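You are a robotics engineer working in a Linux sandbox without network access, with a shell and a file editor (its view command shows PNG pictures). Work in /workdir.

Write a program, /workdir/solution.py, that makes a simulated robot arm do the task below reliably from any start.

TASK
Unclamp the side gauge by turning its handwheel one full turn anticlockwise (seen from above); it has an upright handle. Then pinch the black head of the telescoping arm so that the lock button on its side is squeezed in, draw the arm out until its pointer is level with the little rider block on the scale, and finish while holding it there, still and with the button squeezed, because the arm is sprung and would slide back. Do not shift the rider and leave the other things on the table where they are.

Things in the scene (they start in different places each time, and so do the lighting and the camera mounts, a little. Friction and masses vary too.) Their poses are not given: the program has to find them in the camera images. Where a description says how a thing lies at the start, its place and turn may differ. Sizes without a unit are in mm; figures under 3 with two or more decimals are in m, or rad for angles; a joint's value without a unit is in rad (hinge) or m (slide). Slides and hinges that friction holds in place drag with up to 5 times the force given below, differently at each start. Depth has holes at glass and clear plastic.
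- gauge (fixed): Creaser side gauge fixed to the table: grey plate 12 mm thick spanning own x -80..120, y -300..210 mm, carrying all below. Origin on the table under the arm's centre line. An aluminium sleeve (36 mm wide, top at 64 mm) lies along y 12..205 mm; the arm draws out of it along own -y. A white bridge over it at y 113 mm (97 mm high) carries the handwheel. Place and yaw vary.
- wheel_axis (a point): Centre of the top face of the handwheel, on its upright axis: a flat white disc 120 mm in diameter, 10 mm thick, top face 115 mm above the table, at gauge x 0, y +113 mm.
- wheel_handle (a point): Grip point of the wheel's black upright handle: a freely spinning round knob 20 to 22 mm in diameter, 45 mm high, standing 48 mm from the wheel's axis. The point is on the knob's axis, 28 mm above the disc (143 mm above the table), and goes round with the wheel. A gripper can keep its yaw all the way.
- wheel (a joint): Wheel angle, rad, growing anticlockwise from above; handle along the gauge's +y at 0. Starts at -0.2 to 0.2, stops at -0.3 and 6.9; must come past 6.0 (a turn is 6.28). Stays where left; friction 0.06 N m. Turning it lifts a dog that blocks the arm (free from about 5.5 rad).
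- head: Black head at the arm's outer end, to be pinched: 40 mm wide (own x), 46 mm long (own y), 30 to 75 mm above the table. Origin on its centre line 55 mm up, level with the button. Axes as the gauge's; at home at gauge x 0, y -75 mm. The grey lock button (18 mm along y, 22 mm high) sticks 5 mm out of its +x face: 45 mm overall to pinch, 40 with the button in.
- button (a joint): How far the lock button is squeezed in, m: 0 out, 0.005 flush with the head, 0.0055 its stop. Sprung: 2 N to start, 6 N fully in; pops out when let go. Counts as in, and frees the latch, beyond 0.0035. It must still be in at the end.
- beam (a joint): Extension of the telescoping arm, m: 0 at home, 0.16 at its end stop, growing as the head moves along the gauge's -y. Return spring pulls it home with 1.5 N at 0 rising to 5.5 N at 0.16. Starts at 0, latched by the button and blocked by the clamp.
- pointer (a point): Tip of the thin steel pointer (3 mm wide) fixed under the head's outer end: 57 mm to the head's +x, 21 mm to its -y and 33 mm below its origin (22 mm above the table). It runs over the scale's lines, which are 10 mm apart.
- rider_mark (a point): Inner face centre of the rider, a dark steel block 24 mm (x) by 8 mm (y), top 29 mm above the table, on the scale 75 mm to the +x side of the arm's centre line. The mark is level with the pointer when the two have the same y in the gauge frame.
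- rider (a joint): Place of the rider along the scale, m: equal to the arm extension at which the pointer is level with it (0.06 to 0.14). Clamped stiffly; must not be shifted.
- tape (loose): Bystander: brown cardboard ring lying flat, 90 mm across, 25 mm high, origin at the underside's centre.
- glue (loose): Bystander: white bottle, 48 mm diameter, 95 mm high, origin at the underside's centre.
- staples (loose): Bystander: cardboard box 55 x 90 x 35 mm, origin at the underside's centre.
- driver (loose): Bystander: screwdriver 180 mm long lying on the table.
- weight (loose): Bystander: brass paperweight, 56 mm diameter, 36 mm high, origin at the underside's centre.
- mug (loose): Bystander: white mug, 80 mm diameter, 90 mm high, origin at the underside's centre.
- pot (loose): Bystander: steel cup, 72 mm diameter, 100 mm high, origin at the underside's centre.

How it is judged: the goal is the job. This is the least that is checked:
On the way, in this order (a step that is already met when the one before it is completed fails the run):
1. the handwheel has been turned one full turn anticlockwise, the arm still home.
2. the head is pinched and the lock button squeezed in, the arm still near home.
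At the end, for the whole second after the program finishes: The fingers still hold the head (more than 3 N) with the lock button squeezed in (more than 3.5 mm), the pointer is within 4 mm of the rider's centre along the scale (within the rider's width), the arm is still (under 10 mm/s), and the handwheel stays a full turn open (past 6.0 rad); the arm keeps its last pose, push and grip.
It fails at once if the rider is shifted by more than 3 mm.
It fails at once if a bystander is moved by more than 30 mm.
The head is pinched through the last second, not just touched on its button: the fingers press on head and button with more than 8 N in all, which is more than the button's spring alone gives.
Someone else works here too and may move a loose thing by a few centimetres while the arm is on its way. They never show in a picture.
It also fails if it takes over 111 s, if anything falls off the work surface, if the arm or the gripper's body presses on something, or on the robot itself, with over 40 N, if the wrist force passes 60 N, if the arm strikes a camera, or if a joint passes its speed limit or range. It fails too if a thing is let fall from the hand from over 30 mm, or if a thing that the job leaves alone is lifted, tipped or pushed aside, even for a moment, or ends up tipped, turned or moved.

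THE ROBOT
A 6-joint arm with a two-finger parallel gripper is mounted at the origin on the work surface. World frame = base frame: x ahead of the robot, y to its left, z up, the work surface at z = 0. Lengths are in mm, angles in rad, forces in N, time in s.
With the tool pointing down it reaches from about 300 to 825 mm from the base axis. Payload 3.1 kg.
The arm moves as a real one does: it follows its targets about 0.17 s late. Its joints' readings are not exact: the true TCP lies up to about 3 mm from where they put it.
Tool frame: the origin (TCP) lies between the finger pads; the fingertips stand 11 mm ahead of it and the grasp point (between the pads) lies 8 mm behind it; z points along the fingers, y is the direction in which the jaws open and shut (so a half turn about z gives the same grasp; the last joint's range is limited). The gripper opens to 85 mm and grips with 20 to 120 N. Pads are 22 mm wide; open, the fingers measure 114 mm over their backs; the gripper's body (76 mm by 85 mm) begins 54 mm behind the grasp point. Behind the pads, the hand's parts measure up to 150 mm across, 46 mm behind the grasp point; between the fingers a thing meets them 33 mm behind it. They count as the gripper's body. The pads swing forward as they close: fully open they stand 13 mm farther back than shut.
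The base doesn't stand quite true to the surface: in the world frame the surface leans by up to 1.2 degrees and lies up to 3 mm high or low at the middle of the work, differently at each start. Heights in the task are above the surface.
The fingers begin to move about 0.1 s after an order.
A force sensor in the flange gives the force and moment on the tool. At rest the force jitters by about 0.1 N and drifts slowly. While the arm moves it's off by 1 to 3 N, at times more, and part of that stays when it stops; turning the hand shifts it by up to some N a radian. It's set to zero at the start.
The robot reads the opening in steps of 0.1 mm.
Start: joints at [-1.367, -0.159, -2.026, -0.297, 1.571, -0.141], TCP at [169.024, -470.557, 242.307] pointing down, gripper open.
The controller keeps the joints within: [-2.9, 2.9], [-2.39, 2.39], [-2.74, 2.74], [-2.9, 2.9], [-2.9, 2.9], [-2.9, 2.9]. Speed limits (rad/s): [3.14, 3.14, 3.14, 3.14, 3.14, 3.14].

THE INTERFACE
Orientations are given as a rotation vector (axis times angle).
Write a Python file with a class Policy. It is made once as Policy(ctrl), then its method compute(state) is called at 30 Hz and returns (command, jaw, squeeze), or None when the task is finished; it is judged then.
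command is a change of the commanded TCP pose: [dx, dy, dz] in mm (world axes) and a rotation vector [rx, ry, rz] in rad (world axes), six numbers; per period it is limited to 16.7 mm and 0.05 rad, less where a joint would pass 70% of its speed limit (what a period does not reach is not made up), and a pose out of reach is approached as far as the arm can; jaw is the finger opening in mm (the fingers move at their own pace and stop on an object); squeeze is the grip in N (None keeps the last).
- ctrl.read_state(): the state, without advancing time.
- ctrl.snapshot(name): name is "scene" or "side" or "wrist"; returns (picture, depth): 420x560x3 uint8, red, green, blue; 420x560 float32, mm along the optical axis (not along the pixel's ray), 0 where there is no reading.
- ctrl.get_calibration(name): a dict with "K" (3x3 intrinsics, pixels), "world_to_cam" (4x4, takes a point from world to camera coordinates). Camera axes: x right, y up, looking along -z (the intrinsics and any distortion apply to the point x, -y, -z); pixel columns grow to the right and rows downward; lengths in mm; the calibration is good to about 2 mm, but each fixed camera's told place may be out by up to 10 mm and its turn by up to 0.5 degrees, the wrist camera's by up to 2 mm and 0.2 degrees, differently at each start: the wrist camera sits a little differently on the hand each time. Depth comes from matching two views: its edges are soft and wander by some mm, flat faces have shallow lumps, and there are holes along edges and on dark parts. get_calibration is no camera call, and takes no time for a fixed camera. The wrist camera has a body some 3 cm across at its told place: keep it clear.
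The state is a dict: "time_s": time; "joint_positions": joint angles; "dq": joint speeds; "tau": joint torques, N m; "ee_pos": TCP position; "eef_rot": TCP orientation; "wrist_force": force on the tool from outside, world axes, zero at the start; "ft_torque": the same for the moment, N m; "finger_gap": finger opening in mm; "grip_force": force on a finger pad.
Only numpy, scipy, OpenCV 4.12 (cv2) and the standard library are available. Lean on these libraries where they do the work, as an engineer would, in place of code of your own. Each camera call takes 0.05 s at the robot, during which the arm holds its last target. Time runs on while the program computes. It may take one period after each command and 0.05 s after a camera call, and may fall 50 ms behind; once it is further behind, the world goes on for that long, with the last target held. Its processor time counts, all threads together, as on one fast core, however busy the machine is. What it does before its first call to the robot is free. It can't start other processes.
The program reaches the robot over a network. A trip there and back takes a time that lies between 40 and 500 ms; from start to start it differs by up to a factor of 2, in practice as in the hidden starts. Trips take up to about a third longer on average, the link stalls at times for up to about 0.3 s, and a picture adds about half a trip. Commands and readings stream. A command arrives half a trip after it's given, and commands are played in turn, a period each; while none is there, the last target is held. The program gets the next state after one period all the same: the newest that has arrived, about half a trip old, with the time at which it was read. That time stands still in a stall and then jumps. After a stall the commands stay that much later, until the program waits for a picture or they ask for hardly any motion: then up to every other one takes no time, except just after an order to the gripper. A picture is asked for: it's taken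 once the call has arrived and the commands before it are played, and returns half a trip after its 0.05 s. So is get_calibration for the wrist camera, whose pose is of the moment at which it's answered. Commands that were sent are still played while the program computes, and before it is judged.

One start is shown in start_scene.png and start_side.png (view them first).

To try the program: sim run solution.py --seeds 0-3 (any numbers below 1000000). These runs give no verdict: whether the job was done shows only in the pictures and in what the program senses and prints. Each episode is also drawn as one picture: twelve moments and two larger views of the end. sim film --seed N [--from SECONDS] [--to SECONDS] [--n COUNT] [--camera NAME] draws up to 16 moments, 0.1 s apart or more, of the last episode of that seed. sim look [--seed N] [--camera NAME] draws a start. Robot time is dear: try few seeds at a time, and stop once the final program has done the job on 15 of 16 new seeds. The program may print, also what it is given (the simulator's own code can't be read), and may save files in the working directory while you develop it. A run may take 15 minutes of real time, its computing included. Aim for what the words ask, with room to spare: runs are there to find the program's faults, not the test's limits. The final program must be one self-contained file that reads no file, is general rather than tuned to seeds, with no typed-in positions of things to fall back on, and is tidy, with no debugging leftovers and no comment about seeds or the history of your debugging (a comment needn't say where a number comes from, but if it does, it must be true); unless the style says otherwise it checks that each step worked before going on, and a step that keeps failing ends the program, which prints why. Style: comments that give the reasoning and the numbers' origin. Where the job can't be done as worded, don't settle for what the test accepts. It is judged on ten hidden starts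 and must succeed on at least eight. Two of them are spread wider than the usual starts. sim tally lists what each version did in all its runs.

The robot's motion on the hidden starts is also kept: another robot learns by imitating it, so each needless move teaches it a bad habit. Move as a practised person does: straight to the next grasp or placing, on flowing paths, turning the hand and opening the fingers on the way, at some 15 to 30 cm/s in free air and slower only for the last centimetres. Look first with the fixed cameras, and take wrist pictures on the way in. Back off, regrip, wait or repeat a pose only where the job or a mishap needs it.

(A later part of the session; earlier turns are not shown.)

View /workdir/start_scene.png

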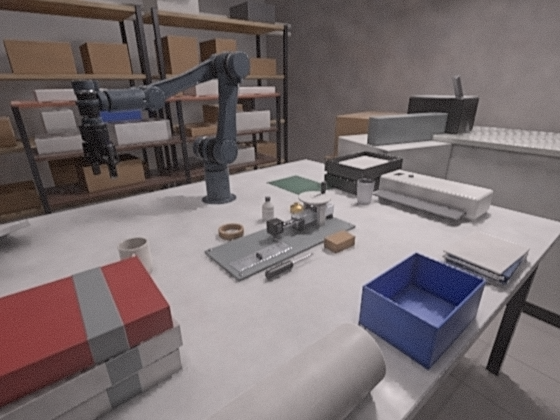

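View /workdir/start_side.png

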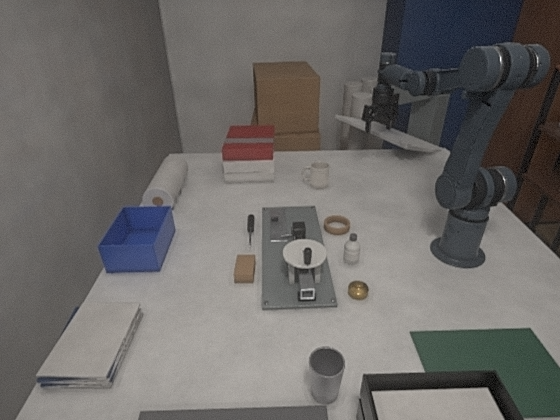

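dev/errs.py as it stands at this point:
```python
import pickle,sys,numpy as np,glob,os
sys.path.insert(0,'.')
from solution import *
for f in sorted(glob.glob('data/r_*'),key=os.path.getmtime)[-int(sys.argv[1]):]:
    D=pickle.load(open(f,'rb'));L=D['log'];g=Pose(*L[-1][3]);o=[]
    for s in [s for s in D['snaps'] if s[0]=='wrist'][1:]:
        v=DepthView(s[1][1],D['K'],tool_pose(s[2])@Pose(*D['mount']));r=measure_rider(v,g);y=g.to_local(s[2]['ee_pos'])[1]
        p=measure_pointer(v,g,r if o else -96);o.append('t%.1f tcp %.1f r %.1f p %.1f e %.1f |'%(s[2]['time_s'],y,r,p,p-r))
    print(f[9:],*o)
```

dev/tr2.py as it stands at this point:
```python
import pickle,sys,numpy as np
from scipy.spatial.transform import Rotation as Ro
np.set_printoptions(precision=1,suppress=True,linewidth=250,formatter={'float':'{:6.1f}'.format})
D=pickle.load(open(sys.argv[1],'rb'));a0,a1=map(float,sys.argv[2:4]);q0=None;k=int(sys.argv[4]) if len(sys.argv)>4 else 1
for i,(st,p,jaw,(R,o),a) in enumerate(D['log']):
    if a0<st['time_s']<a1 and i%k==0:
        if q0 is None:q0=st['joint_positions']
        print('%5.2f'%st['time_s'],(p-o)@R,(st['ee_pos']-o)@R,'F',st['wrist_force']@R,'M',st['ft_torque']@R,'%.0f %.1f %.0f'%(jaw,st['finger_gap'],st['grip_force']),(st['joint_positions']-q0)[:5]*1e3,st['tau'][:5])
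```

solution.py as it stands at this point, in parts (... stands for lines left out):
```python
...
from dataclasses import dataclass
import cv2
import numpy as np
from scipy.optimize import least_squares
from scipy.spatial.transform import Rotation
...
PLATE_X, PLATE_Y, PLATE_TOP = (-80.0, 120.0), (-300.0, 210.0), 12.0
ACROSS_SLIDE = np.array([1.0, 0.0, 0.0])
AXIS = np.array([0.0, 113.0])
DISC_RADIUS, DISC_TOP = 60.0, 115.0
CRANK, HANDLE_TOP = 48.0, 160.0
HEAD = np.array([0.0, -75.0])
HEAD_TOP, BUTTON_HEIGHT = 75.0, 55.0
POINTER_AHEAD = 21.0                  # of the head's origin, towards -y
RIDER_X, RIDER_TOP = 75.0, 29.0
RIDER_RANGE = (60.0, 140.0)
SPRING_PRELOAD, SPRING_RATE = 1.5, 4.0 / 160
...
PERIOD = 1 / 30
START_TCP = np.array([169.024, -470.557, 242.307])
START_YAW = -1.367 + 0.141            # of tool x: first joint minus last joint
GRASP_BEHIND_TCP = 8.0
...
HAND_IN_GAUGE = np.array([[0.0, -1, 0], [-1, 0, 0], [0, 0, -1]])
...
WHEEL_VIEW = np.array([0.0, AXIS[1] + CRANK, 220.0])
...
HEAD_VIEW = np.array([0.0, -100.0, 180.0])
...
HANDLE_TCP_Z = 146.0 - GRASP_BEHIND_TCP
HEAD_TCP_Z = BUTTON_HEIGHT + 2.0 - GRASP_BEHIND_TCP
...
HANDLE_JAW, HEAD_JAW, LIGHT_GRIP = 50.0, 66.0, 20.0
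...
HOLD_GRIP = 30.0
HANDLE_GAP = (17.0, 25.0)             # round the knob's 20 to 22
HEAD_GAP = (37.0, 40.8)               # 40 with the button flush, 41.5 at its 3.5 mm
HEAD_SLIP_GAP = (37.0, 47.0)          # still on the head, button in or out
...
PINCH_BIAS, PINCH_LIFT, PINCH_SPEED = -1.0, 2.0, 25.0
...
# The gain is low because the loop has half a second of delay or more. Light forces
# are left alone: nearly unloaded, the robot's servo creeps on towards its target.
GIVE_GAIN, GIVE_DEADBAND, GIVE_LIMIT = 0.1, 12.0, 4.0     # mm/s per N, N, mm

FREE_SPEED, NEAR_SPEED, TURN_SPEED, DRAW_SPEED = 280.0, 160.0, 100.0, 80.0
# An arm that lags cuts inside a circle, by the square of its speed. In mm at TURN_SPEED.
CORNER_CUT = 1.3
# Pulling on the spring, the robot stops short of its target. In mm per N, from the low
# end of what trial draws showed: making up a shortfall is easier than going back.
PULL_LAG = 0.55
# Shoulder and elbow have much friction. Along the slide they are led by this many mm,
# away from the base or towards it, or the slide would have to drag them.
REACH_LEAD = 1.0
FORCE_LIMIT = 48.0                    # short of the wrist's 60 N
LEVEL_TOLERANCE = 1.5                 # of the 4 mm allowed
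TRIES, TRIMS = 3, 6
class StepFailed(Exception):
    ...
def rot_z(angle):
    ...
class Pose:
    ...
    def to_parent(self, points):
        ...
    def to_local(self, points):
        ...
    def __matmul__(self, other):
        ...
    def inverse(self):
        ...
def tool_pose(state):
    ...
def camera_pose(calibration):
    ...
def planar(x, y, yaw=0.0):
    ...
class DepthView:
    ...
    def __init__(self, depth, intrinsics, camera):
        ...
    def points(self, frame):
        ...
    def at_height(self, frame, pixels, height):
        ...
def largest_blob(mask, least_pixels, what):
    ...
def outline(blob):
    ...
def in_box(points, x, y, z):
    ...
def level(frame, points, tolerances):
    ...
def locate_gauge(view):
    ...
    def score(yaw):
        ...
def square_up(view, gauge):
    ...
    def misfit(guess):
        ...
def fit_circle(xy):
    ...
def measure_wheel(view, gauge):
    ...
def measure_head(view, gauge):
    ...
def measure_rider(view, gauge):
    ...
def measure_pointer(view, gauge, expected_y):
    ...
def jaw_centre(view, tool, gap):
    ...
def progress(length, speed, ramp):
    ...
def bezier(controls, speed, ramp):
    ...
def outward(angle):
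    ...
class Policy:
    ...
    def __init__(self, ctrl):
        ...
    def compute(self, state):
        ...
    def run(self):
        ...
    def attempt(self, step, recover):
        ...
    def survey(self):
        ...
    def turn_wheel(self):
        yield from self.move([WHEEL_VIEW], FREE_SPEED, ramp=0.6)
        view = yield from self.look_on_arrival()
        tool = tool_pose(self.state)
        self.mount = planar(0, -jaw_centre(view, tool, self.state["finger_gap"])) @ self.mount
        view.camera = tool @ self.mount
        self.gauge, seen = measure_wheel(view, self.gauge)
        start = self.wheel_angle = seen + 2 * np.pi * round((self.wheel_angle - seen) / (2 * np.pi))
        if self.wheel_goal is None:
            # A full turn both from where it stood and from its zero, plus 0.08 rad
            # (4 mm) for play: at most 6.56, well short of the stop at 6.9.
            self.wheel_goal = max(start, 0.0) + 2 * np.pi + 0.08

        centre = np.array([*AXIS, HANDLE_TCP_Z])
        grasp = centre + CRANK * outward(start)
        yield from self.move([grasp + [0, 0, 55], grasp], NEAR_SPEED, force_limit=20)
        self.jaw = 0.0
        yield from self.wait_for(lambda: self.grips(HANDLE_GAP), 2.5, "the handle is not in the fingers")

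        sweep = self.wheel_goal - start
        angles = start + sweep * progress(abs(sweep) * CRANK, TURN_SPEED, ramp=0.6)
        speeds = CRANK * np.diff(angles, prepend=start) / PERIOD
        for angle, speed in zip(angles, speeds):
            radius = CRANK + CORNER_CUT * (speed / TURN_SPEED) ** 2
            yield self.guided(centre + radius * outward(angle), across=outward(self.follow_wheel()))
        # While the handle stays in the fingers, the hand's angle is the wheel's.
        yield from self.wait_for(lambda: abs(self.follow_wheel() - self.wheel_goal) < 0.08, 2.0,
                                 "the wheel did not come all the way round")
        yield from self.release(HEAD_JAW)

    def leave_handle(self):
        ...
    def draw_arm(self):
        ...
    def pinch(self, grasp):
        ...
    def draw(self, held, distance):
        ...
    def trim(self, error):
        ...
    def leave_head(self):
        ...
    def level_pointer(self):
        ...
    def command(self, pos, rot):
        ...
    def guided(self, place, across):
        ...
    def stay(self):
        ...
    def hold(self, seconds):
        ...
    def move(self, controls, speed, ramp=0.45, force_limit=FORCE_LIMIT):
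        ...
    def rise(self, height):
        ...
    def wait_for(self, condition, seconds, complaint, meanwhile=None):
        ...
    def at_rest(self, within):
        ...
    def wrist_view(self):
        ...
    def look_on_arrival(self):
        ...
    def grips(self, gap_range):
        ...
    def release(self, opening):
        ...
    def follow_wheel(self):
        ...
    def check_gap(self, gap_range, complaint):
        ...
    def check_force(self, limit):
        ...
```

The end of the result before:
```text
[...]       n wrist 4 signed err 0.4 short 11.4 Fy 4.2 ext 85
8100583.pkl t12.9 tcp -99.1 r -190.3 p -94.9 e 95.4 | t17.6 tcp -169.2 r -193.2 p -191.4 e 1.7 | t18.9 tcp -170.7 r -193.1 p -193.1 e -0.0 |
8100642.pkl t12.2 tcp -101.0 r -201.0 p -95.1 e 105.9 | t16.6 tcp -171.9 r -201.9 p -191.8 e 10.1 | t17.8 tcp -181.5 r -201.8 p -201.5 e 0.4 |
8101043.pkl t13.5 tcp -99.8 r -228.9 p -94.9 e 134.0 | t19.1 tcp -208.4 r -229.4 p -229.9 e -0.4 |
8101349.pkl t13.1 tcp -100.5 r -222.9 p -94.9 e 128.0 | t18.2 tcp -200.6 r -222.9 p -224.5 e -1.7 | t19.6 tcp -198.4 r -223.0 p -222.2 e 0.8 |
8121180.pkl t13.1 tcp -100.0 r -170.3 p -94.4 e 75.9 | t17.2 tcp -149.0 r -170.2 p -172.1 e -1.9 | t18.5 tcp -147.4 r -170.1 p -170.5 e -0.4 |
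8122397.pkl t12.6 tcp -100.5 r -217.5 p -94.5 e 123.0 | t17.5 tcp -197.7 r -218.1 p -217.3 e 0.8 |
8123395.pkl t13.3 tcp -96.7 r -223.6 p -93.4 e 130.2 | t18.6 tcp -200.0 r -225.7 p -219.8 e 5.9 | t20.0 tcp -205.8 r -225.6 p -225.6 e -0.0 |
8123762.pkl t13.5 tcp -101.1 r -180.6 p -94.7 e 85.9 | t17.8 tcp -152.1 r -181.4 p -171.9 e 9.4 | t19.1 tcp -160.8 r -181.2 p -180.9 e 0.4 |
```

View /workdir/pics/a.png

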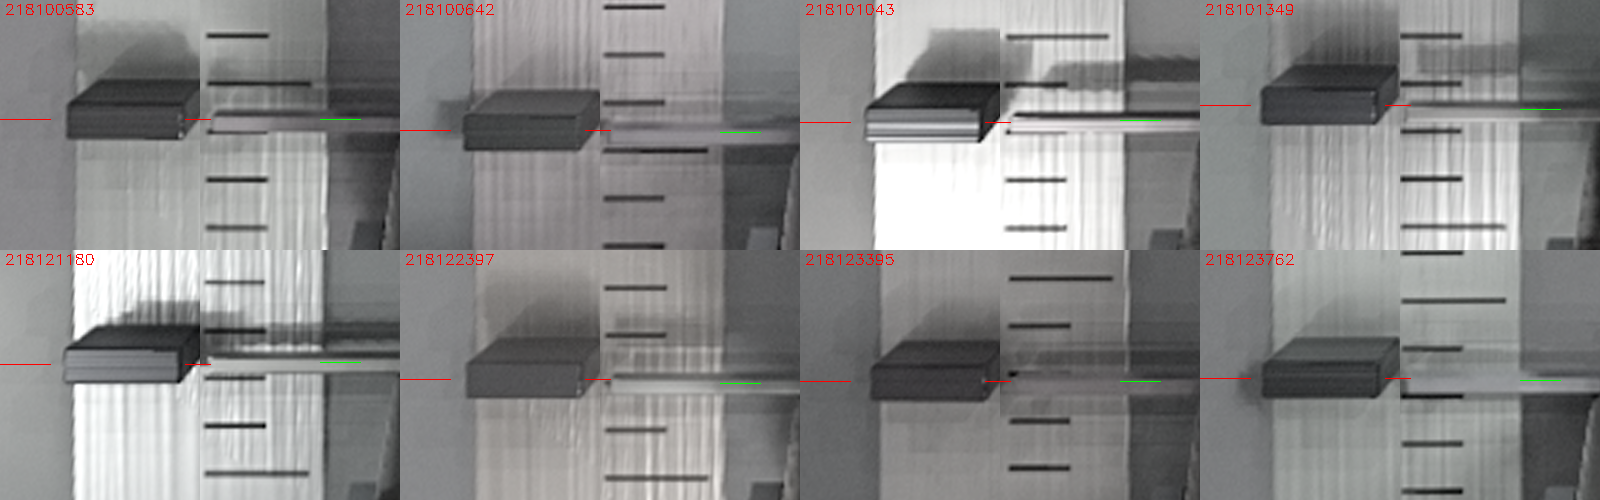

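```bash
cd /workdir; python3 - <<'E'
s=open('solution.py').read()
def rep(a,b):
    global s
    assert s.count(a)==1,a
    s=s.replace(a,b)
rep("PULL_LAG = 0.55","PULL_LAG = 0.4")
rep("""            # A full turn both from where it stood and from its zero, plus 0.08 rad
            # (4 mm) for play: at most 6.56, well short of the stop at 6.9.
            self.wheel_goal = max(start, 0.0) + 2 * np.pi + 0.08
""","""            # A full turn both from where it stood and from its zero.
            self.wheel_goal = np.clip(start, 0.0, 0.3) + 2 * np.pi
""")
rep("sweep = self.wheel_goal - start","sweep = self.wheel_goal + OVERTURN - start")
rep("abs(self.follow_wheel() - self.wheel_goal) < 0.08, 2.0","self.follow_wheel() > self.wheel_goal, 2.0")
rep("# Pulling on the spring","""# Under load the hand trails its target by some mm, so aim 7 mm (in rad) past the full
# turn. That is 6.73 rad at most, short of the wheel's stop at 6.9.
OVERTURN = 0.15
# Pulling on the spring""")
open('solution.py','w').write(s)
E
cat > dev/fault.txt <<'E'

_B=Policy
class Policy(_B):
    nf=0;ng=0
    def follow_wheel(self):
        a=super().follow_wheel()
        if FAULT and a>3.6 and not self.nf:
            self.nf=1;raise StepFailed('injected wheel fault')
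        return a
    def check_gap(self,r,c):
        super().check_gap(r,c)
        if FAULT and r==HEAD_SLIP_GAP and not self.ng and self.gauge.to_local(self.state['ee_pos'])[1]<-95:
            self.ng=1;raise StepFailed('injected head fault')
    def run(self):
        yield from super().run()
        p=self.state['ee_pos'].copy();f=self.state['wrist_force'].copy()
        yield from self.hold(2.0)
        print('drift',(self.state['ee_pos']-p).round(2),(self.state['wrist_force']-f).round(1))
E
(cat solution.py; echo FAULT=1; cat dev/fault.txt dev/wrap.txt) > dev/exp.py; sim run dev/exp.py --seeds 10-11
(cat solution.py; echo FAULT=0; cat dev/fault.txt dev/wrap.txt) > dev/exp.py; sim run dev/exp.py --seeds 12-17; python3 dev/sum.py 8; python3 dev/errs.py 6; sim film --seed 12 --from 5 --to 19 --n 16 --camera side
```

```text
seed 10: ran (35.15 s)
  peaks (forces smoothed over 0.04 s; joint_speed as a share of its limit): {'wrist_N': 37.35, 'joint_speed': 0.27}
  printed:
    Trying again: injected wheel fault.
    Trying again: injected head fault.
    Done: holding the pointer 0.0 mm from the rider's centre.
    drift [ 0. -0.  0.] [-0.4  0.1  0.6]
    /workdir/data/r_218219905.pkl gauge [623.  57.  -2.] -12.3 wheel 6.44 gap 39.766 grip 29 F [-9.   6.  14.5] q6max 2.01 pics 7
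seed 11: ran (37.85 s)
  peaks (forces smoothed over 0.04 s; joint_speed as a share of its limit): {'wrist_N': 39.39, 'joint_speed': 0.31}
  printed:
    Trying again: injected wheel fault.
    Trying again: injected head fault.
    Done: holding the pointer 0.2 mm from the rider's centre.
    drift [ 0. -0.  0.] [ 0.  -0.1 -0.1]
    /workdir/data/r_218219862.pkl gauge [506. 116.  -7.] -16.5 wheel 6.29 gap 39.766 grip 30 F [-3.8  5.5 12.8] q6max 2.22 pics 7
seed 10 drawn, picture: /workdir/pics/film_37_10.png
seed 11 drawn, picture: /workdir/pics/film_37_11.png
2 run
seed 12: ran (24.7 s, 0.05 s of it while the program computed)
  peaks (forces smoothed over 0.04 s; joint_speed as a share of its limit): {'wrist_N': 40.24, 'joint_speed': 0.27}
  printed:
    Done: holding the pointer 0.2 mm from the rider's centre.
    drift [0. 0. 0.] [ 0.1 -0.5  0.2]
    /workdir/data/r_218243752.pkl gauge [632. -17.  -0.] -11.4 wheel 6.40 gap 39.647999999999996 grip 33 F [-22.3   3.4  15.1] q6max 1.88 pics 7
seed 13: ran (23.34 s)
  peaks (forces smoothed over 0.04 s; joint_speed as a share of its limit): {'wrist_N': 31.99, 'joint_speed': 0.28}
  printed:
    Done: holding the pointer 1.3 mm from the rider's centre.
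    drift [-0. -0. -0.] [ 0.  -0.3  0.1]
    /workdir/data/r_218242372.pkl gauge [537. -43.  -1.] -8.5 wheel 6.38 gap 39.766 grip 30 F [-10.3   6.6  12.5] q6max 1.80 pics 5
seed 14: ran (21.0 s)
  peaks (forces smoothed over 0.04 s; joint_speed as a share of its limit): {'wrist_N': 33.6, 'joint_speed': 0.26}
  printed:
    Done: holding the pointer 0.1 mm from the rider's centre.
    drift [ 0. -0.  0.] [ 0.  -0.2  0.2]
    /workdir/data/r_218240448.pkl gauge [503. -78.  -2.] 12.1 wheel 6.48 gap 39.766 grip 31 F [-11.7   5.4  14.1] q6max 1.39 pics 4
seed 15: ran (20.47 s, 0.05 s of it while the program computed)
  peaks (forces smoothed over 0.04 s; joint_speed as a share of its limit): {'wrist_N': 25.85, 'joint_speed': 0.3}
  printed:
    Done: holding the pointer 0.3 mm from the rider's centre.
    drift [-0. -0.  0.] [-0.7 -0.1 -0.3]
    /workdir/data/r_218239943.pkl gauge [493. -55.  -4.] -16.0 wheel 6.31 gap 39.647999999999996 grip 31 F [-2.9  3.2 11.9] q6max 1.90 pics 4
seed 16: ran (24.27 s)
  peaks (forces smoothed over 0.04 s; joint_speed as a share of its limit): {'wrist_N': 27.23, 'joint_speed': 0.28}
  printed:
    Done: holding the pointer 0.2 mm from the rider's centre.
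    drift [-0.  0. -0.] [ 0.1 -0.1  0. ]
    /workdir/data/r_218260101.pkl gauge [523. -97.   3.] -5.5 wheel 6.34 gap 39.647999999999996 grip 31 F [-12.    5.5  13.1] q6max 1.67 pics 5
seed 17: ran (23.97 s)
  peaks (forces smoothed over 0.04 s; joint_speed as a share of its limit): {'wrist_N': 21.68, 'joint_speed': 0.29}
  printed:
    Done: holding the pointer 0.2 mm from the rider's centre.
    drift [-0.  0. -0.] [0.1 0.  0.2]
    /workdir/data/r_218260241.pkl gauge [526.   9.   1.] -4.7 wheel 6.34 gap 39.647999999999996 grip 31 F [-7.3  4.7 12.6] q6max 1.85 pics 5
seed 12 drawn, picture: /workdir/pics/film_43_12.png
seed 13 drawn, picture: /workdir/pics/film_43_13.png
seed 14 drawn, picture: /workdir/pics/film_43_14.png
seed 15 drawn, picture: /workdir/pics/film_43_15.png
seed 16 drawn, picture: /workdir/pics/film_43_16.png
seed 17 drawn, picture: /workdir/pics/film_43_17.png
6 run
r_218219862.pkl wheel 43 [-18. -28.  28.] pinch 35 [ 30.   2. -18.] draw 35 [ 29.   2. -18.] end cmd [   1.2 -215.8   51.1] meas [   2.  -206.6   51.5] maxgap 39.766 hold y -75.6
      n wrist 6 signed err 0.2 short 9.1 Fy 5.4 ext 130
r_218219905.pkl wheel 39 [-27. -10.  27.] pinch 23 [22.  4. -4.] draw 22 [-11.   5.  18.] end cmd [  -0.2 -182.1   51.7] meas [   0.8 -176.7   51. ] maxgap 39.88399999999999 hold y -73.5
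      n wrist 6 signed err -0.0 short 5.4 Fy 4.9 ext 100
r_218239943.pkl wheel 26 [-16.  -3.  21.] pinch 14 [13.  3.  3.] draw 15 [15.  3. -4.] end cmd [   1.4 -154.5   51. ] meas [   0.8 -151.8   51.3] maxgap 39.766 hold y -72.7
      n wrist 3 signed err 0.3 short 2.7 Fy 3.9 ext 79
r_218240448.pkl wheel 36 [-24.   8.  25.] pinch 20 [-12.   2.  16.] draw 21 [-13.   4.  17.] end cmd [   0.7 -198.9   51.7] meas [   0.3 -196.2   51.8] maxgap 39.88399999999999 hold y -75.0
      n wrist 3 signed err -0.1 short 2.7 Fy 4.9 ext 120
r_218242372.pkl wheel 21 [-11.   2.  18.] pinch 23 [-13.   5.  19.] draw 32 [-22.   4.  24.] end cmd [   0.9 -187.4   52.3] meas [   1.  -178.1   51.6] maxgap 39.766 hold y -75.1
      n wrist 4 signed err 1.3 short 9.3 Fy 4.9 ext 103
r_218243752.pkl wheel 40 [-28.  -6.  27.] pinch 16 [-5.  4. 15.] draw 40 [-27.   5.  30.] end cmd [   0.4 -148.4   52.2] meas [   0.9 -152.1   51.6] maxgap 39.88399999999999 hold y -75.4
      n wrist 6 signed err -0.2 short -3.7 Fy 3.2 ext 75
r_218260101.pkl wheel 29 [-16.  -2.  24.] pinch 25 [-15.   4.  19.] draw 25 [-16.   5.  19.] end cmd [   1.1 -203.7   52.3] meas [   1.  -199.3   52.1] maxgap 39.766 hold y -75.5
      n wrist 4 signed err 0.2 short 4.4 Fy 5.9 ext 122
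r_218260241.pkl wheel 22 [-11.  -1.  19.] pinch 22 [-11.   2.  19.] draw 18 [-9.  4. 15.] end cmd [   1.2 -159.3   51.9] meas [   0.2 -154.8   51.8] maxgap 39.766 hold y -75.4
      n wrist 4 signed err 0.2 short 4.5 Fy 5.2 ext 81
8239943.pkl t12.3 tcp -99.6 r -173.9 p -93.5 e 80.4 | t16.5 tcp -151.8 r -174.8 p -174.5 e 0.3 |
8240448.pkl t12.2 tcp -101.1 r -215.4 p -94.5 e 120.9 | t17.0 tcp -196.2 r -215.8 p -215.9 e -0.1 |
8242372.pkl t12.8 tcp -100.1 r -199.0 p -95.0 e 104.0 | t17.9 tcp -172.7 r -199.2 p -192.5 e 6.7 | t19.2 tcp -178.1 r -199.1 p -197.8 e 1.3 |
8243752.pkl t12.7 tcp -102.5 r -171.2 p -94.0 e 77.1 | t16.9 tcp -141.7 r -171.1 p -160.9 e 10.3 | t18.2 tcp -162.2 r -173.5 p -181.5 e -8.0 | t19.5 tcp -157.2 r -170.7 p -176.5 e -5.8 | t20.8 tcp -152.1 r -170.8 p -171.0 e -0.2 |
8260101.pkl t13.5 tcp -99.3 r -217.9 p -94.2 e 123.7 | t18.7 tcp -197.0 r -218.3 p -215.8 e 2.5 | t20.2 tcp -199.3 r -218.3 p -218.1 e 0.2 |
8260241.pkl t13.6 tcp -99.1 r -174.0 p -94.8 e 79.1 | t18.4 tcp -151.7 r -177.2 p -174.0 e 3.2 | t19.8 tcp -154.8 r -177.1 p -176.9 e 0.2 |
picture: /workdir/pics/part_0_12.png
```

View /workdir/pics/part_0_12.png

```bash
cd /workdir; python3 dev/tr2.py data/r_218243752.pkl 13.5 19 4 | cut -c1-84,112-220; echo; python3 dev/tr2.py data/r_218243752.pkl 5.8 10.6 4 | cut -c1-84,112-220;echo;  python3 dev/tr2.py data/r_218219862.pkl 8 18 5 | cut -c1-120
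```

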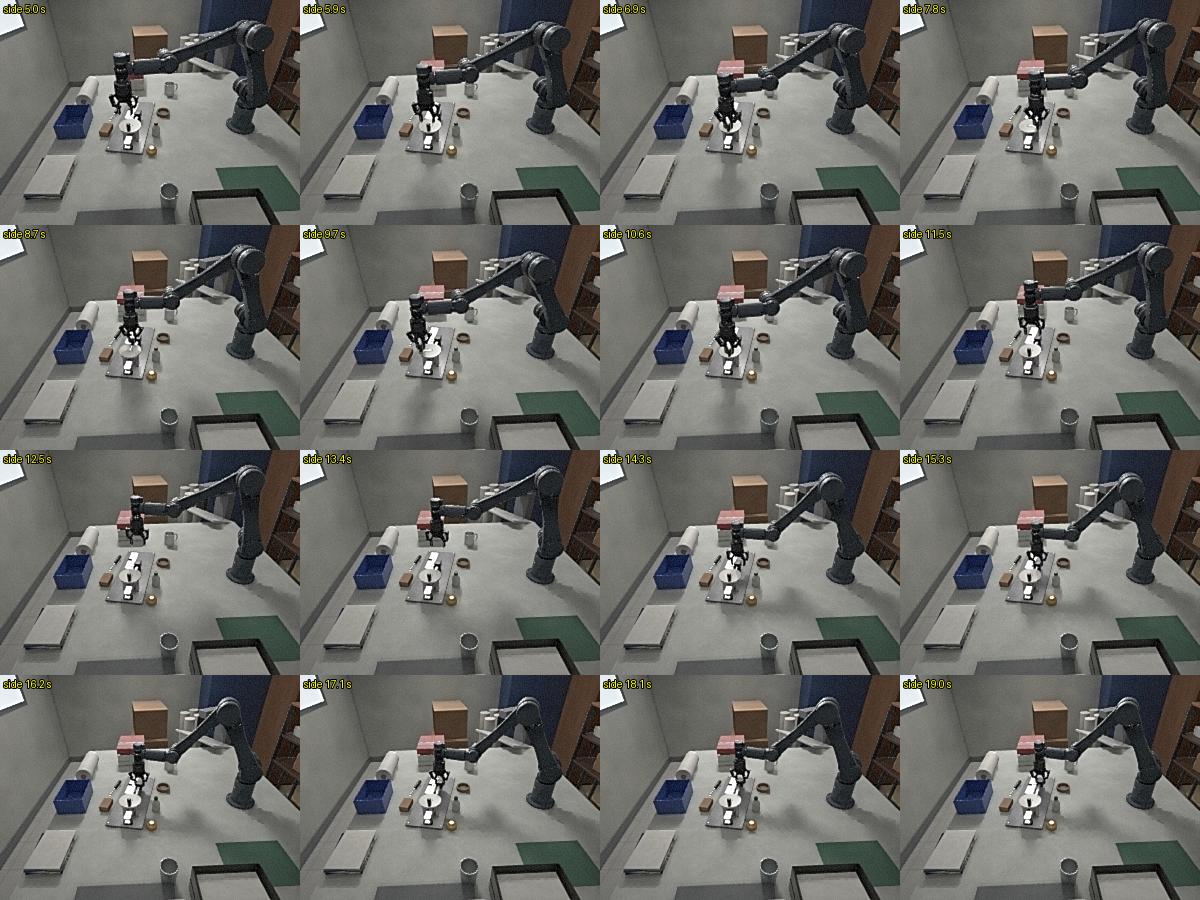

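```text
13.63 [  -1.0  -75.3   67.5] [  -1.0  -86.8  139.8] F [  -1.0    1.0    0.3] M [  -0 [   0.0    0.0    0.0    0.0    0.0] [   4.0  -15.7    9.8   -7.3    0.8]
13.77 [  -1.0  -75.0   53.8] [  -1.0  -82.1  119.1] F [  -0.7    0.4    0.4] M [  -0 [   7.4   36.8  -18.9  -55.2    0.5] [   4.0  -16.2    9.5   -7.3    0.8]
13.91 [  -1.0  -75.0   49.2] [  -1.0  -78.8   96.7] F [  -1.1    0.5    1.7] M [  -0 [  12.3   79.9  -35.7 -114.9    1.0] [   4.1  -16.6    9.0   -7.3    0.8]
14.03 [  -1.0  -75.0   49.4] [  -1.1  -77.2   77.1] F [  -0.4    1.1    0.3] M [  -0 [  14.6  120.0  -47.3 -166.0    1.5] [   4.2  -17.8    8.9   -7.4    0.8]
14.17 [  -1.0  -75.0   50.3] [  -1.5  -76.5   59.8] F [  -0.5    1.2   -0.2] M [  -0 [  15.4  156.5  -55.3 -209.2    1.9] [   4.4  -19.4    8.9   -7.5    0.8]
14.30 [  -1.0  -75.0   51.0] [  -1.4  -75.9   51.3] F [  -0.7    1.0    0.3] M [  -0 [  16.2  175.9  -58.3 -232.5    2.1] [   4.3  -19.3    8.5   -7.4    0.8]
14.43 [  -1.0  -75.0   51.0] [  -1.0  -75.4   49.9] F [  -0.2    0.7    0.4] M [  -0 [  17.0  180.1  -58.7 -238.8    2.1] [   4.3  -18.3    8.2   -7.3    0.8]
14.57 [  -1.0  -75.0   51.0] [  -0.0  -75.4   51.0] F [   4.0    0.5    3.2] M [  -0[  17.2  179.5  -57.9 -240.9    2.1] [   4.8  -22.9    8.0   -4.7    0.8]
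14.71 [  -1.0  -75.0   51.0] [   0.3  -75.4   51.4] F [   5.4    0.1    5.8] M [  -0[  17.3  179.3  -57.6 -241.2    2.1] [   5.0  -25.6    7.8   -2.6    0.8]
14.82 [  -0.8  -75.3   51.0] [   0.4  -75.4   51.6] F [   8.4    0.5    6.5] M [  -0 [  17.3  179.2  -57.3 -241.3    2.1] [   5.0  -25.6    7.8   -2.4    0.8]
14.94 [  -0.6  -78.6   51.0] [   0.4  -75.4   51.6] F [   9.2    0.0    6.2] M [  -0 [  17.3  179.2  -57.3 -241.4    2.1] [   5.0  -25.6    7.8   -2.4    0.8]
15.10 [  -0.6  -86.6   51.0] [   0.4  -75.4   51.6] F [   9.4    0.2    5.9] M [  -0 [  17.3  179.2  -57.3 -241.4    2.1] [   5.0  -25.4    8.1   -2.3    0.8]
15.23 [  -0.4  -97.1   51.0] [   0.4  -75.4   51.6] F [   9.1    0.1    6.2] M [  -0 [  17.3  179.2  -57.3 -241.4    2.1] [   2.2  -24.6    8.9   -2.2    0.8]
15.36 [  -0.0 -107.8   51.0] [   0.4  -75.4   51.6] F [   8.3    0.9    5.8] M [  -0 [  16.9  179.2  -57.4 -241.4    3.0] [  -4.4  -25.2    8.6   -2.2    0.8]
15.49 [   0.5 -118.5   51.0] [   0.5  -75.7   51.5] F [   2.2    2.6   10.2] M [  -0 [  14.1  179.0  -57.6 -241.1    9.7] [  -4.4  -26.6    7.3   -2.4    0.7]
15.64 [   0.9 -129.3   51.0] [   0.6  -83.6   51.5] F [ -11.7    2.1   19.3] M [   0 [   1.0  178.5  -58.1 -240.7   10.7] [  -3.8  -27.0    6.9   -2.5    0.3]
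15.74 [   1.1 -139.9   51.2] [   0.7  -90.3   51.4] F [ -19.9    4.0   23.7] M [   0 [  -9.8  178.2  -58.4 -240.4   10.7] [  -6.3  -26.0    8.0   -2.3    0.3]
15.90 [   1.1 -148.8   51.4] [   0.8 -102.6   51.4] F [ -27.3    4.6   29.3] M [   0 [ -29.3  177.9  -58.6 -240.2   10.1] [  -5.8  -22.5   11.9   -1.6    0.4]
16.03 [   1.0 -153.2   51.6] [   0.8 -113.3   51.4] F [ -25.5    4.7   29.4] M [   0 [ -46.4  177.8  -58.4 -239.9    9.9] [  -5.6  -19.5   16.0   -1.4    0.4]
16.17 [   0.9 -153.9   51.8] [   0.8 -123.8   51.5] F [ -17.7    5.0   26.3] M [   0 [ -63.5  177.9  -58.0 -239.8   10.8] [  -5.5  -17.3   19.9   -0.5    0.5]
16.28 [   0.8 -153.9   52.0] [   0.8 -132.3   51.6] F [ -14.4    4.5   22.1] M [   0 [ -77.1  178.3  -56.8 -238.6   10.9] [  -5.1  -16.6   19.2   -0.7    0.6]
16.43 [   0.8 -153.9   52.1] [   0.8 -139.0   51.6] F [  -9.1    4.3   15.9] M [   0 [ -87.9  178.7  -55.6 -237.6   11.1] [  -5.1  -17.3   19.1   -0.6    0.6]
16.98 [   0.8 -155.8   52.1] [   0.8 -141.7   51.7] F [  -4.9    4.8   14.1] M [   0 [ -92.2  178.8  -55.0 -237.0   11.3] [  -5.7  -19.8   19.0   -0.2    0.6]
17.12 [   0.8 -162.1   52.1] [   0.8 -141.7   51.7] F [  -4.8    4.9   14.1] M [   0 [ -92.2  178.8  -55.0 -237.0   11.3] [  -5.7  -19.8   19.0   -0.2    0.6]
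17.24 [   0.8 -164.1   52.1] [   0.8 -141.7   51.7] F [  -5.0    4.9   14.0] M [   0 [ -92.2  178.8  -55.0 -237.0   11.3] [  -6.4  -19.8   19.1   -0.2    0.6]
17.38 [   0.8 -164.1   52.1] [   0.8 -142.9   51.7] F [  -6.1    5.5   13.3] M [   0 [ -94.4  178.9  -54.7 -236.8   11.9] [  -6.2  -18.8   19.1    0.0    0.4]
17.52 [   0.8 -164.1   52.2] [   0.8 -147.4   51.7] F [  -1.9    4.9    8.5] M [   0 [-101.5  179.3  -53.5 -235.5   12.0] [  -5.8  -16.7   19.1   -0.6    0.4]
17.65 [   0.8 -164.1   52.2] [   0.8 -150.7   51.8] F [   1.6    5.0    4.5] M [   0 [-106.8  179.6  -52.7 -234.9   12.2] [  -5.9  -16.1   19.4   -0.6    0.3]
17.74 [   0.8 -164.1   52.2] [   0.8 -152.6   51.8] F [   2.3    4.9    1.3] M [   0 [-109.9  179.7  -51.4 -232.8   12.4] [  -6.4  -14.8   19.8   -0.7   -0.9]
18.31 [   0.8 -160.8   52.2] [   0.8 -163.2   51.8] F [   1.6    5.9   -0.5] M [   1 [-124.3  181.8  -46.4 -228.5    5.7] [  -6.9  -17.2   20.5   -0.5   -2.6]
18.43 [   0.8 -155.1   52.2] [   0.8 -163.6   51.8] F [   2.2    5.3   -0.3] M [   1 [-124.7  181.9  -46.2 -228.3    5.0] [  -6.9  -17.4   20.5   -0.5   -2.6]
18.57 [   0.8 -154.2   52.2] [   0.8 -163.7   51.8] F [   2.3    5.2   -0.6] M [   1 [-124.8  181.9  -46.2 -228.3    4.9] [  -5.3  -17.6   20.2   -0.6   -2.6]
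18.70 [   0.8 -154.2   52.2] [   0.8 -163.7   51.8] F [   2.5    4.1   -0.4] M [   0 [-124.7  181.9  -46.1 -228.3    4.7] [   2.8  -19.5   18.3   -0.9   -2.5]
18.84 [   0.8 -154.2   52.2] [   0.8 -159.7   51.8] F [  -7.8    4.5    5.5] M [   0 [-117.6  181.6  -46.6 -227.9    2.4] [   2.2  -22.8   15.0   -1.5   -1.9]
18.94 [   0.8 -154.2   52.2] [   0.9 -157.8   51.7] F [ -12.6    4.1    8.3] M [   0 [-114.3  181.5  -46.8 -227.7    1.5] [   2.6  -23.0   14.6   -1.7   -1.7]

 5.92 [  -4.9  160.7  138.0] [  -4.4  165.3  177.5] F [  -0.3    0.9    1.0] M [  -0 [   0.0    0.0    0.0    0.0    0.0] [  -3.8  -18.7   11.0   -7.3    0.8]
 6.04 [  -4.9  160.7  138.0] [  -5.1  163.7  158.8] F [  -0.5    1.3   -0.3] M [  -0[  -2.6   21.5  -25.8  -45.1    0.6] [  -3.5  -20.0   11.3   -7.5    0.8]
 6.17 [  -4.9  160.7  138.0] [  -5.3  162.7  145.0] F [  -0.9    1.2    0.6] M [  -0[  -4.2   39.4  -42.8  -79.0    1.1] [  -3.6  -20.8   11.3   -7.5    0.8]
 6.27 [  -4.9  160.7  138.0] [  -5.2  162.0  140.5] F [  -0.8    1.1    0.1] M [  -0[  -5.4   45.5  -48.4  -90.9    1.3] [  -3.6  -20.5   11.0   -7.4    0.8]
 6.44 [  -4.9  160.7  138.0] [  -4.8  161.3  138.8] F [  -0.2    0.5    0.1] M [  -0[  -6.7   47.9  -51.3  -97.6    1.3] [  -3.6  -19.4   10.4   -7.3    0.8]
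 6.58 [  -5.1  160.7  138.0] [  -4.8  161.6  138.8] F [  -0.8    0.9    1.6] M [  -0 [  -7.0   47.8  -51.5  -98.1    3.8] [  -3.8  -18.5    9.4   -7.6    0.4]
 6.71 [  -7.6  160.5  138.0] [  -4.8  161.6  138.8] F [  -0.8    0.7    1.6] M [  -0 [  -7.2   47.8  -51.5  -98.1    4.3] [  -3.8  -17.8    8.6   -7.8   -0.2]
 6.83 [ -14.2  159.4  138.0] [  -4.8  161.6  138.8] F [  -1.1    0.7    2.8] M [  -0 [  -7.3   47.7  -52.2  -99.3    4.6] [  -3.8  -17.0    9.6   -6.9   -0.8]
 6.97 [ -24.5  155.5  138.0] [  -4.8  161.6  138.8] F [   0.2    1.3    4.2] M [   0 [  -7.3   47.5  -52.8 -100.1    4.7] [  -3.5  -19.8    8.7   -6.4   -0.8]
 7.12 [ -35.2  147.5  138.0] [  -5.5  161.5  138.6] F [   1.6    1.5   13.3] M [   0 [  -7.4   45.3  -58.5 -106.4    5.8] [  -1.4  -32.8    3.9   -3.8   -0.8]
 7.24 [ -43.3  136.5  138.0] [ -10.6  160.7  138.5] F [   1.1    2.4   14.1] M [   0 [  -6.5   32.6  -78.0 -113.7    6.2] [  -0.0  -31.2    3.9   -3.7   -0.8]
 7.38 [ -48.1  123.7  138.0] [ -17.6  158.6  138.5] F [   1.7    1.9   13.5] M [   0 [  -6.1   14.2 -105.3 -122.3    5.9] [  -2.2  -31.5    3.5   -3.7   -0.8]
 7.52 [ -49.2  110.1  138.1] [ -28.1  153.1  138.4] F [   2.4    2.2   13.1] M [   0 [  -9.3  -15.9 -149.0 -135.7    5.9] [  -4.0  -30.3    4.0   -3.8   -0.8]
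 7.64 [ -46.5   96.7  138.1] [ -37.0  145.0  138.4] F [   1.4    2.2   12.3] M [   0 [ -17.3  -44.9 -190.2 -147.7    6.0] [  -4.4  -29.5    4.3   -3.9   -0.8]
 7.77 [ -40.3   84.6  138.1] [ -43.7  134.9  138.3] F [   2.1    2.6   11.7] M [   0 [ -29.6  -70.5 -226.0 -157.7    6.1] [  -4.4  -28.8    4.5   -4.0   -0.8]
 7.89 [ -30.9   74.6  138.1] [ -47.4  124.0  138.3] F [   1.8    2.8   11.1] M [   0 [ -44.8  -90.1 -253.0 -164.9    6.2] [  -4.4  -28.3    4.7   -4.1   -0.7]
 8.05 [ -19.2   67.6  138.1] [ -48.3  111.3  138.2] F [  -5.1    3.7   14.3] M [   0 [ -64.7 -104.2 -271.6 -169.0    6.8] [  -7.6  -26.7    5.4   -4.7   -0.7]
 8.18 [  -6.1   64.0  138.2] [ -45.3   98.7  138.0] F [ -28.8   -5.6   27.2] M [  -1 [ -85.7 -107.7 -275.4 -167.7    6.0] [  -7.1  -16.3   13.2   -4.2   -0.6]
 8.31 [   7.5   64.2  138.3] [ -38.1   84.3  138.3] F [  -8.6   -1.7   14.7] M [  -0 [-108.5 -102.8 -269.0 -168.5   -1.9] [  -3.8   -8.7   21.3   -1.1   -0.4]
 8.42 [  20.5   68.2  138.3] [ -29.0   75.3  138.4] F [  -4.3    0.3   11.3] M [  -0 [-127.7  -88.7 -249.9 -164.9    3.2] [  -3.8  -10.4   20.9   -0.4   -0.3]
 8.57 [  32.0   75.6  138.3] [ -15.1   68.2  138.4] F [  -3.5    0.8   10.2] M [  -0 [-143.8  -60.5 -210.4 -153.9    5.4] [  -3.7  -11.2   20.8   -0.3   -0.3]
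 8.70 [  41.0   85.8  138.3] [  -1.9   66.0  138.5] F [  -2.9    0.9   10.5] M [   0 [-150.8  -29.9 -166.5 -140.7    5.4] [  -3.8  -12.2   20.8   -0.3   -0.3]
 8.84 [  46.9   98.2  138.3] [  12.4   67.7  138.6] F [  -4.1    1.8   10.5] M [   0 [-152.0    6.0 -114.3 -124.4    5.7] [  -0.9  -12.9   20.7   -0.3   -0.3]
 8.97 [  49.1  111.6  138.3] [  24.0   72.6  138.7] F [  -4.3    1.4   11.2] M [   0 [-147.6   38.0  -67.0 -109.0    5.8] [   3.9  -13.5   20.7   -0.4   -0.3]
 9.11 [  47.6  125.2  138.3] [  35.1   81.6  138.8] F [  -4.2    0.6   11.2] M [   0 [-137.2   71.8  -16.1  -91.9    5.6] [   3.8  -14.1   20.7   -0.4   -0.3]
 9.24 [  42.4  137.8  138.3] [  42.7   92.7  138.8] F [  -5.3    0.3   12.1] M [  -0 [-123.3   98.9   25.4  -77.5    5.5] [   3.8  -14.5   20.7   -0.5   -0.3]
 9.38 [  34.0  148.5  138.3] [  47.0  106.2  138.8] F [  -6.9   -0.5   12.5] M [  -0 [-105.5  120.5   58.7  -65.4    5.4] [   4.0  -14.6   20.9   -0.6   -0.4]
 9.51 [  22.9  156.5  138.3] [  47.5  118.4  138.8] F [  -8.5   -2.1   14.3] M [  -0 [ -88.4  132.0   76.5  -58.7    4.5] [   4.4  -14.5   21.1   -0.8   -0.4]
 9.63 [  10.2  161.1  138.3] [  45.6  127.9  138.9] F [  -5.7   -2.9   13.8] M [  -0 [ -72.4  135.9   82.4  -56.7   -2.4] [   4.4  -14.8   20.8   -0.8   -0.4]
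 9.78 [  -1.4  161.7  138.4] [  42.2  136.2  138.8] F [  -4.9   -4.3   16.3] M [  -0 [ -59.3  135.3   81.1  -57.0   -3.7] [   8.0  -34.0    5.3   -4.2   -0.1]
 9.89 [  -8.8  160.4  138.4] [  34.8  146.2  138.9] F [   5.2    1.5   12.1] M [   0 [ -43.2  126.1   65.8  -64.3   -2.6] [   5.1  -34.9    3.3   -3.1   -0.1]
10.05 [ -11.7  159.6  138.4] [  20.2  157.0  138.8] F [   4.7    2.9   12.5] M [   0 [ -24.7  101.2   26.5  -78.5    4.7] [   3.7  -33.9    3.5   -3.3   -0.2]
10.17 [ -12.1  159.4  138.4] [   8.7  160.9  138.7] F [   2.0    1.6   12.5] M [   0 [ -14.3   78.1   -8.7  -89.7    4.4] [   3.7  -32.3    4.2   -3.7   -0.2]
10.31 [ -12.1  159.4  138.4] [  -2.1  161.7  138.6] F [   2.0    2.1   12.7] M [   0 [  -8.4   53.8  -45.5 -101.7    4.6] [   3.7  -31.4    4.6   -3.9   -0.2]
10.44 [ -12.1  159.4  138.4] [  -7.7  161.2  138.6] F [   0.8    2.6   13.2] M [   07 [  -6.5   40.2  -65.9 -108.3    4.6] [   3.8  -31.0    4.8   -3.9   -0.2]
10.57 [ -12.1  158.7  139.2] [  -9.7  160.9  138.6] F [   1.0    2.4   13.0] M [   07 [  -6.1   35.2  -73.5 -110.7    4.5] [   3.8  -31.1    4.6   -3.9   -0.2]

 8.15 [ -47.2  127.2  138.0] [  -6.9  160.2  138.3] F [   1.4    1.6   11.7] M [   0.2   -0.2   -0.0] 0 21.1 28 [   0.0 
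 8.29 [ -49.2  110.3  138.0] [ -19.9  156.2  138.2] F [   1.3    1.4   11.2] M [   0.3   -0.2   -0.0] 0 21.1 28 [   7.1 
 8.49 [ -45.4   93.7  138.0] [ -36.0  144.0  138.0] F [   3.3   -0.1    9.5] M [  -0.0   -0.7   -0.0] 0 21.1 28 [   8.0 
 8.64 [ -36.1   79.4  138.0] [ -43.4  132.2  137.9] F [   4.2    0.7    8.5] M [   0.1   -1.0   -0.0] 0 21.1 28 [  -0.4 
 8.81 [ -22.5   69.2  138.0] [ -47.3  116.6  137.9] F [   3.0    2.0    8.4] M [   0.4   -0.8   -0.0] 0 21.1 27 [ -19.3 
 8.98 [  -6.3   64.1  138.0] [ -45.8  100.4  137.9] F [   3.0    3.6    6.5] M [   0.7   -0.9   -0.0] 0 21.1 27 [ -47.5 
 9.11 [  10.7   64.9  138.0] [ -41.8   90.5  137.9] F [  -2.6    1.0   10.1] M [   0.3    0.2   -0.0] 0 21.1 28 [ -68.4 
 9.30 [  26.5   71.4  138.1] [ -32.6   78.7  137.8] F [ -11.5   -6.0   19.0] M [  -1.1    1.8   -0.0] 0 21.1 29 [ -96.2 
 9.47 [  39.0   82.9  138.2] [ -13.2   67.1  138.1] F [  -4.8   -1.7    9.8] M [  -0.3    0.7   -0.0] 0 21.1 28 [-132.0 
 9.62 [  47.0   98.0  138.2] [   2.7   65.1  138.3] F [  -3.9   -1.8   10.4] M [  -0.2    0.5   -0.0] 0 21.1 28 [-147.6 
 9.82 [  49.3  111.4  138.2] [  21.6   70.0  138.5] F [  -2.5   -4.1   10.9] M [  -0.5    0.3   -0.0] 50 21.1 28 [-155.1
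 9.98 [  49.3  111.4  138.3] [  35.4   80.0  138.6] F [  -3.4   -1.2   11.4] M [  -0.2    0.5   -0.0] 50 21.1 28 [-153.5
10.13 [  49.3  111.4  145.4] [  44.0   92.4  138.7] F [  -4.0   -0.6   11.9] M [  -0.2    0.7   -0.0] 50 21.1 28 [-142.4
10.27 [  49.3  111.4  166.2] [  47.9  104.8  138.8] F [  -2.5   -1.3   11.8] M [  -0.2    0.5   -0.0] 50 21.1 28 [-127.5
10.48 [  49.3  111.4  192.7] [  46.6  111.4  135.8] F [  -1.3    0.4   -0.3] M [   0.0    0.0   -0.0] 50 49.7 0 [-117.0 
10.65 [  49.3  111.4  213.2] [  47.2  110.9  138.0] F [  -2.0    0.1   -1.5] M [   0.0    0.0   -0.0] 50 50.0 0 [-118.2 
10.79 [  49.3  111.4  219.9] [  49.1  110.3  153.9] F [  -2.0    0.2   -1.2] M [   0.0   -0.0   -0.0] 50 50.0 0 [-120.6 
10.97 [  49.1  111.6  220.0] [  49.9  110.3  182.0] F [  -0.9    0.7   -1.2] M [   0.0    0.0   -0.0] 50 50.0 0 [-120.7 
11.15 [  46.1  114.7  220.0] [  50.3  110.4  205.9] F [  -1.9    0.8   -0.6] M [   0.0    0.0   -0.0] 50 50.0 0 [-120.7 
11.32 [  37.5  123.3  220.0] [  50.2  110.3  216.8] F [  -1.5    0.2   -0.1] M [   0.0    0.0   -0.0] 50 50.0 0 [-120.7 
11.48 [  24.6  136.2  220.0] [  49.4  110.8  218.7] F [  -1.5    0.1   -0.8] M [   0.0    0.0   -0.0] 50 50.0 0 [-119.4 
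11.66 [  11.8  149.2  220.0] [  46.2  115.0  220.3] F [  -1.2   -0.3   -0.9] M [  -0.0    0.0   -0.0] 50 50.0 0 [-110.8 
11.82 [   3.2  157.8  220.0] [  39.3  124.2  223.1] F [   0.1   -0.2    0.1] M [   0.0   -0.0   -0.0] 50 50.0 0 [ -92.5 
11.98 [   0.2  160.8  220.0] [  26.2  135.8  221.5] F [  -1.1    0.8   -0.5] M [  -0.0    0.0   -0.0] 50 50.0 0 [ -65.4 
12.12 [   0.0  161.0  220.0] [  14.8  146.2  220.4] F [  -0.7    0.5    0.6] M [   0.0    0.0   -0.0] 50 50.0 0 [ -41.0 
12.28 [   0.0  161.0  220.0] [   5.3  155.3  219.9] F [  -1.6   -0.1   -0.0] M [   0.0    0.0   -0.0] 50 50.0 0 [ -20.0 
13.03 [   0.2  160.9  220.0] [  -0.1  161.2  220.1] F [  -1.4    0.4   -0.4] M [   0.0    0.0   -0.0] 50 50.0 0 [  -7.0 
13.11 [   4.5  155.9  217.5] [  -0.1  161.2  220.1] F [  -1.2    0.2   -0.5] M [   0.0    0.0   -0.0] 50 50.0 0 [  -7.0 
13.35 [  16.7  141.6  208.5] [  -0.1  161.2  220.1] F [  -1.4    0.0   -0.8] M [   0.0    0.0   -0.0] 50 50.0 0 [  -7.0 
13.50 [  30.8  124.9  193.4] [  -0.0  161.3  220.1] F [  -1.2   -0.1   -0.5] M [   0.0    0.0   -0.0] 50 50.0 0 [  -7.0 
13.67 [  41.7  112.1  172.9] [   0.5  160.5  219.3] F [  -1.7    0.2   -0.5] M [   0.0    0.0   -0.0] 50 50.0 0 [  -8.5 
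13.83 [  46.8  106.1  150.4] [   8.2  152.1  216.6] F [  -2.1   -0.0    0.7] M [  -0.0   -0.0   -0.0] 50 50.0 0 [ -27.4 
14.01 [  47.4  105.4  139.0] [  24.8  132.5  201.7] F [  -1.7    1.1    1.0] M [   0.0    0.0   -0.0] 50 50.0 0 [ -69.5 
14.19 [  47.4  105.4  138.0] [  41.3  112.6  179.8] F [  -1.5   -0.5   -0.2] M [  -0.0   -0.0   -0.0] 0 50.0 0 [-111.6  
14.35 [  47.4  105.4  138.0] [  48.7  102.9  158.4] F [  -2.0    0.5   -1.0] M [  -0.0   -0.0   -0.0] 0 50.0 0 [-128.8  
14.50 [  47.4  105.4  138.0] [  49.9  101.2  143.7] F [  -1.4    0.1   -0.3] M [   0.0    0.0   -0.0] 0 50.0 0 [-132.3  
14.68 [  47.4  105.4  138.0] [  50.1  101.6  138.9] F [  -1.7    0.4    0.7] M [   0.0    0.0   -0.0] 0 47.6 0 [-132.3  
14.85 [  47.4  105.4  138.0] [  48.5  104.0  138.4] F [  -8.1   -5.1    6.0] M [  -0.6    1.4    0.0] 0 21.7 5 [-129.5  
14.98 [  47.6  106.4  138.0] [  48.3  104.7  138.6] F [  -0.9    0.7    0.1] M [   0.0   -0.1   -0.0] 0 21.1 26 [-127.7 
15.11 [  48.4  112.6  138.0] [  48.2  104.7  138.6] F [   0.5    0.2   -0.1] M [   0.1   -0.4   -0.0] 0 21.1 26 [-127.0 
15.34 [  47.4  125.7  138.0] [  48.3  104.8  138.6] F [   0.6   -1.3    2.4] M [  -0.2   -0.3   -0.0] 0 21.1 26 [-126.7 
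15.52 [  40.6  141.0  138.0] [  48.3  104.9  138.6] F [   0.9   -1.7    3.6] M [  -0.3   -0.5   -0.0] 0 21.1 26 [-126.4 
15.66 [  28.6  153.1  138.0] [  48.3  105.7  138.4] F [   4.3   -2.2   10.6] M [  -0.3   -1.0   -0.0] 0 21.1 27 [-125.2 
15.85 [  13.4  160.3  138.0] [  48.6  114.3  138.5] F [  -0.5   -2.5   10.8] M [  -0.3   -0.2   -0.0] 0 21.1 27 [-113.9 
15.99 [   0.2  161.5  138.0] [  46.5  125.9  138.4] F [  -3.3   -3.5   12.2] M [  -0.5    0.5   -0.0] 0 21.1 27 [ -96.4 
16.19 [  -6.1  160.7  138.1] [  37.2  142.9  138.3] F [ -10.0   -9.5   17.5] M [  -1.7    1.6    0.0] 0 21.1 28 [ -65.4 
16.32 [  -7.3  160.3  138.3] [  29.6  150.7  138.0] F [ -19.4  -27.9   27.2] M [  -5.0    3.6   -0.0] 0 21.1 29 [ -47.2 
16.51 [  -7.3  160.3  138.3] [  15.4  157.4  138.1] F [  -5.1  -17.5   20.0] M [  -3.0    0.7   -0.0] 0 21.1 28 [ -25.2 
16.63 [  -7.3  160.3  138.3] [   6.0  159.2  138.0] F [  -1.3  -11.6   16.8] M [  -2.2   -0.0   -0.0] 0 21.1 27 [ -14.1 
16.85 [  -7.3  160.3  138.3] [  -2.6  159.3  138.0] F [   0.4   -9.0   15.0] M [  -1.6   -0.4   -0.0] 66 21.1 27 [  -5.9
17.02 [  -7.3  157.0  141.8] [  -4.0  159.1  138.0] F [   1.1   -8.6   14.2] M [  -1.5   -0.4   -0.0] 66 21.1 27 [  -4.7
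17.19 [  -7.1  135.8  158.8] [  -4.7  159.5  137.8] F [   0.5   -1.0    3.2] M [  -0.0   -0.2   -0.0] 66 22.5 1 [  -4.6 
17.35 [  -6.3   95.0  177.2] [ -10.3  162.5  134.8] F [  -1.6    0.0    0.1] M [   0.0    0.0   -0.0] 66 45.5 0 [   4.1 
17.52 [  -5.1   49.3  186.4] [ -11.4  160.5  139.7] F [  -0.8    1.1   -1.1] M [   0.1    0.0   -0.0] 66 65.8 0 [   2.5 
17.67 [  -3.6    2.8  188.8] [ -11.6  149.6  151.3] F [  -0.7   -0.3   -1.6] M [   0.0   -0.0   -0.0] 66 66.0 0 [ -13.7 
17.86 [  -2.0  -43.8  186.8] [  -9.0  111.4  172.6] F [  -1.8   -0.4    0.4] M [   0.0    0.0   -0.0] 66 66.0 0 [ -70.5
```

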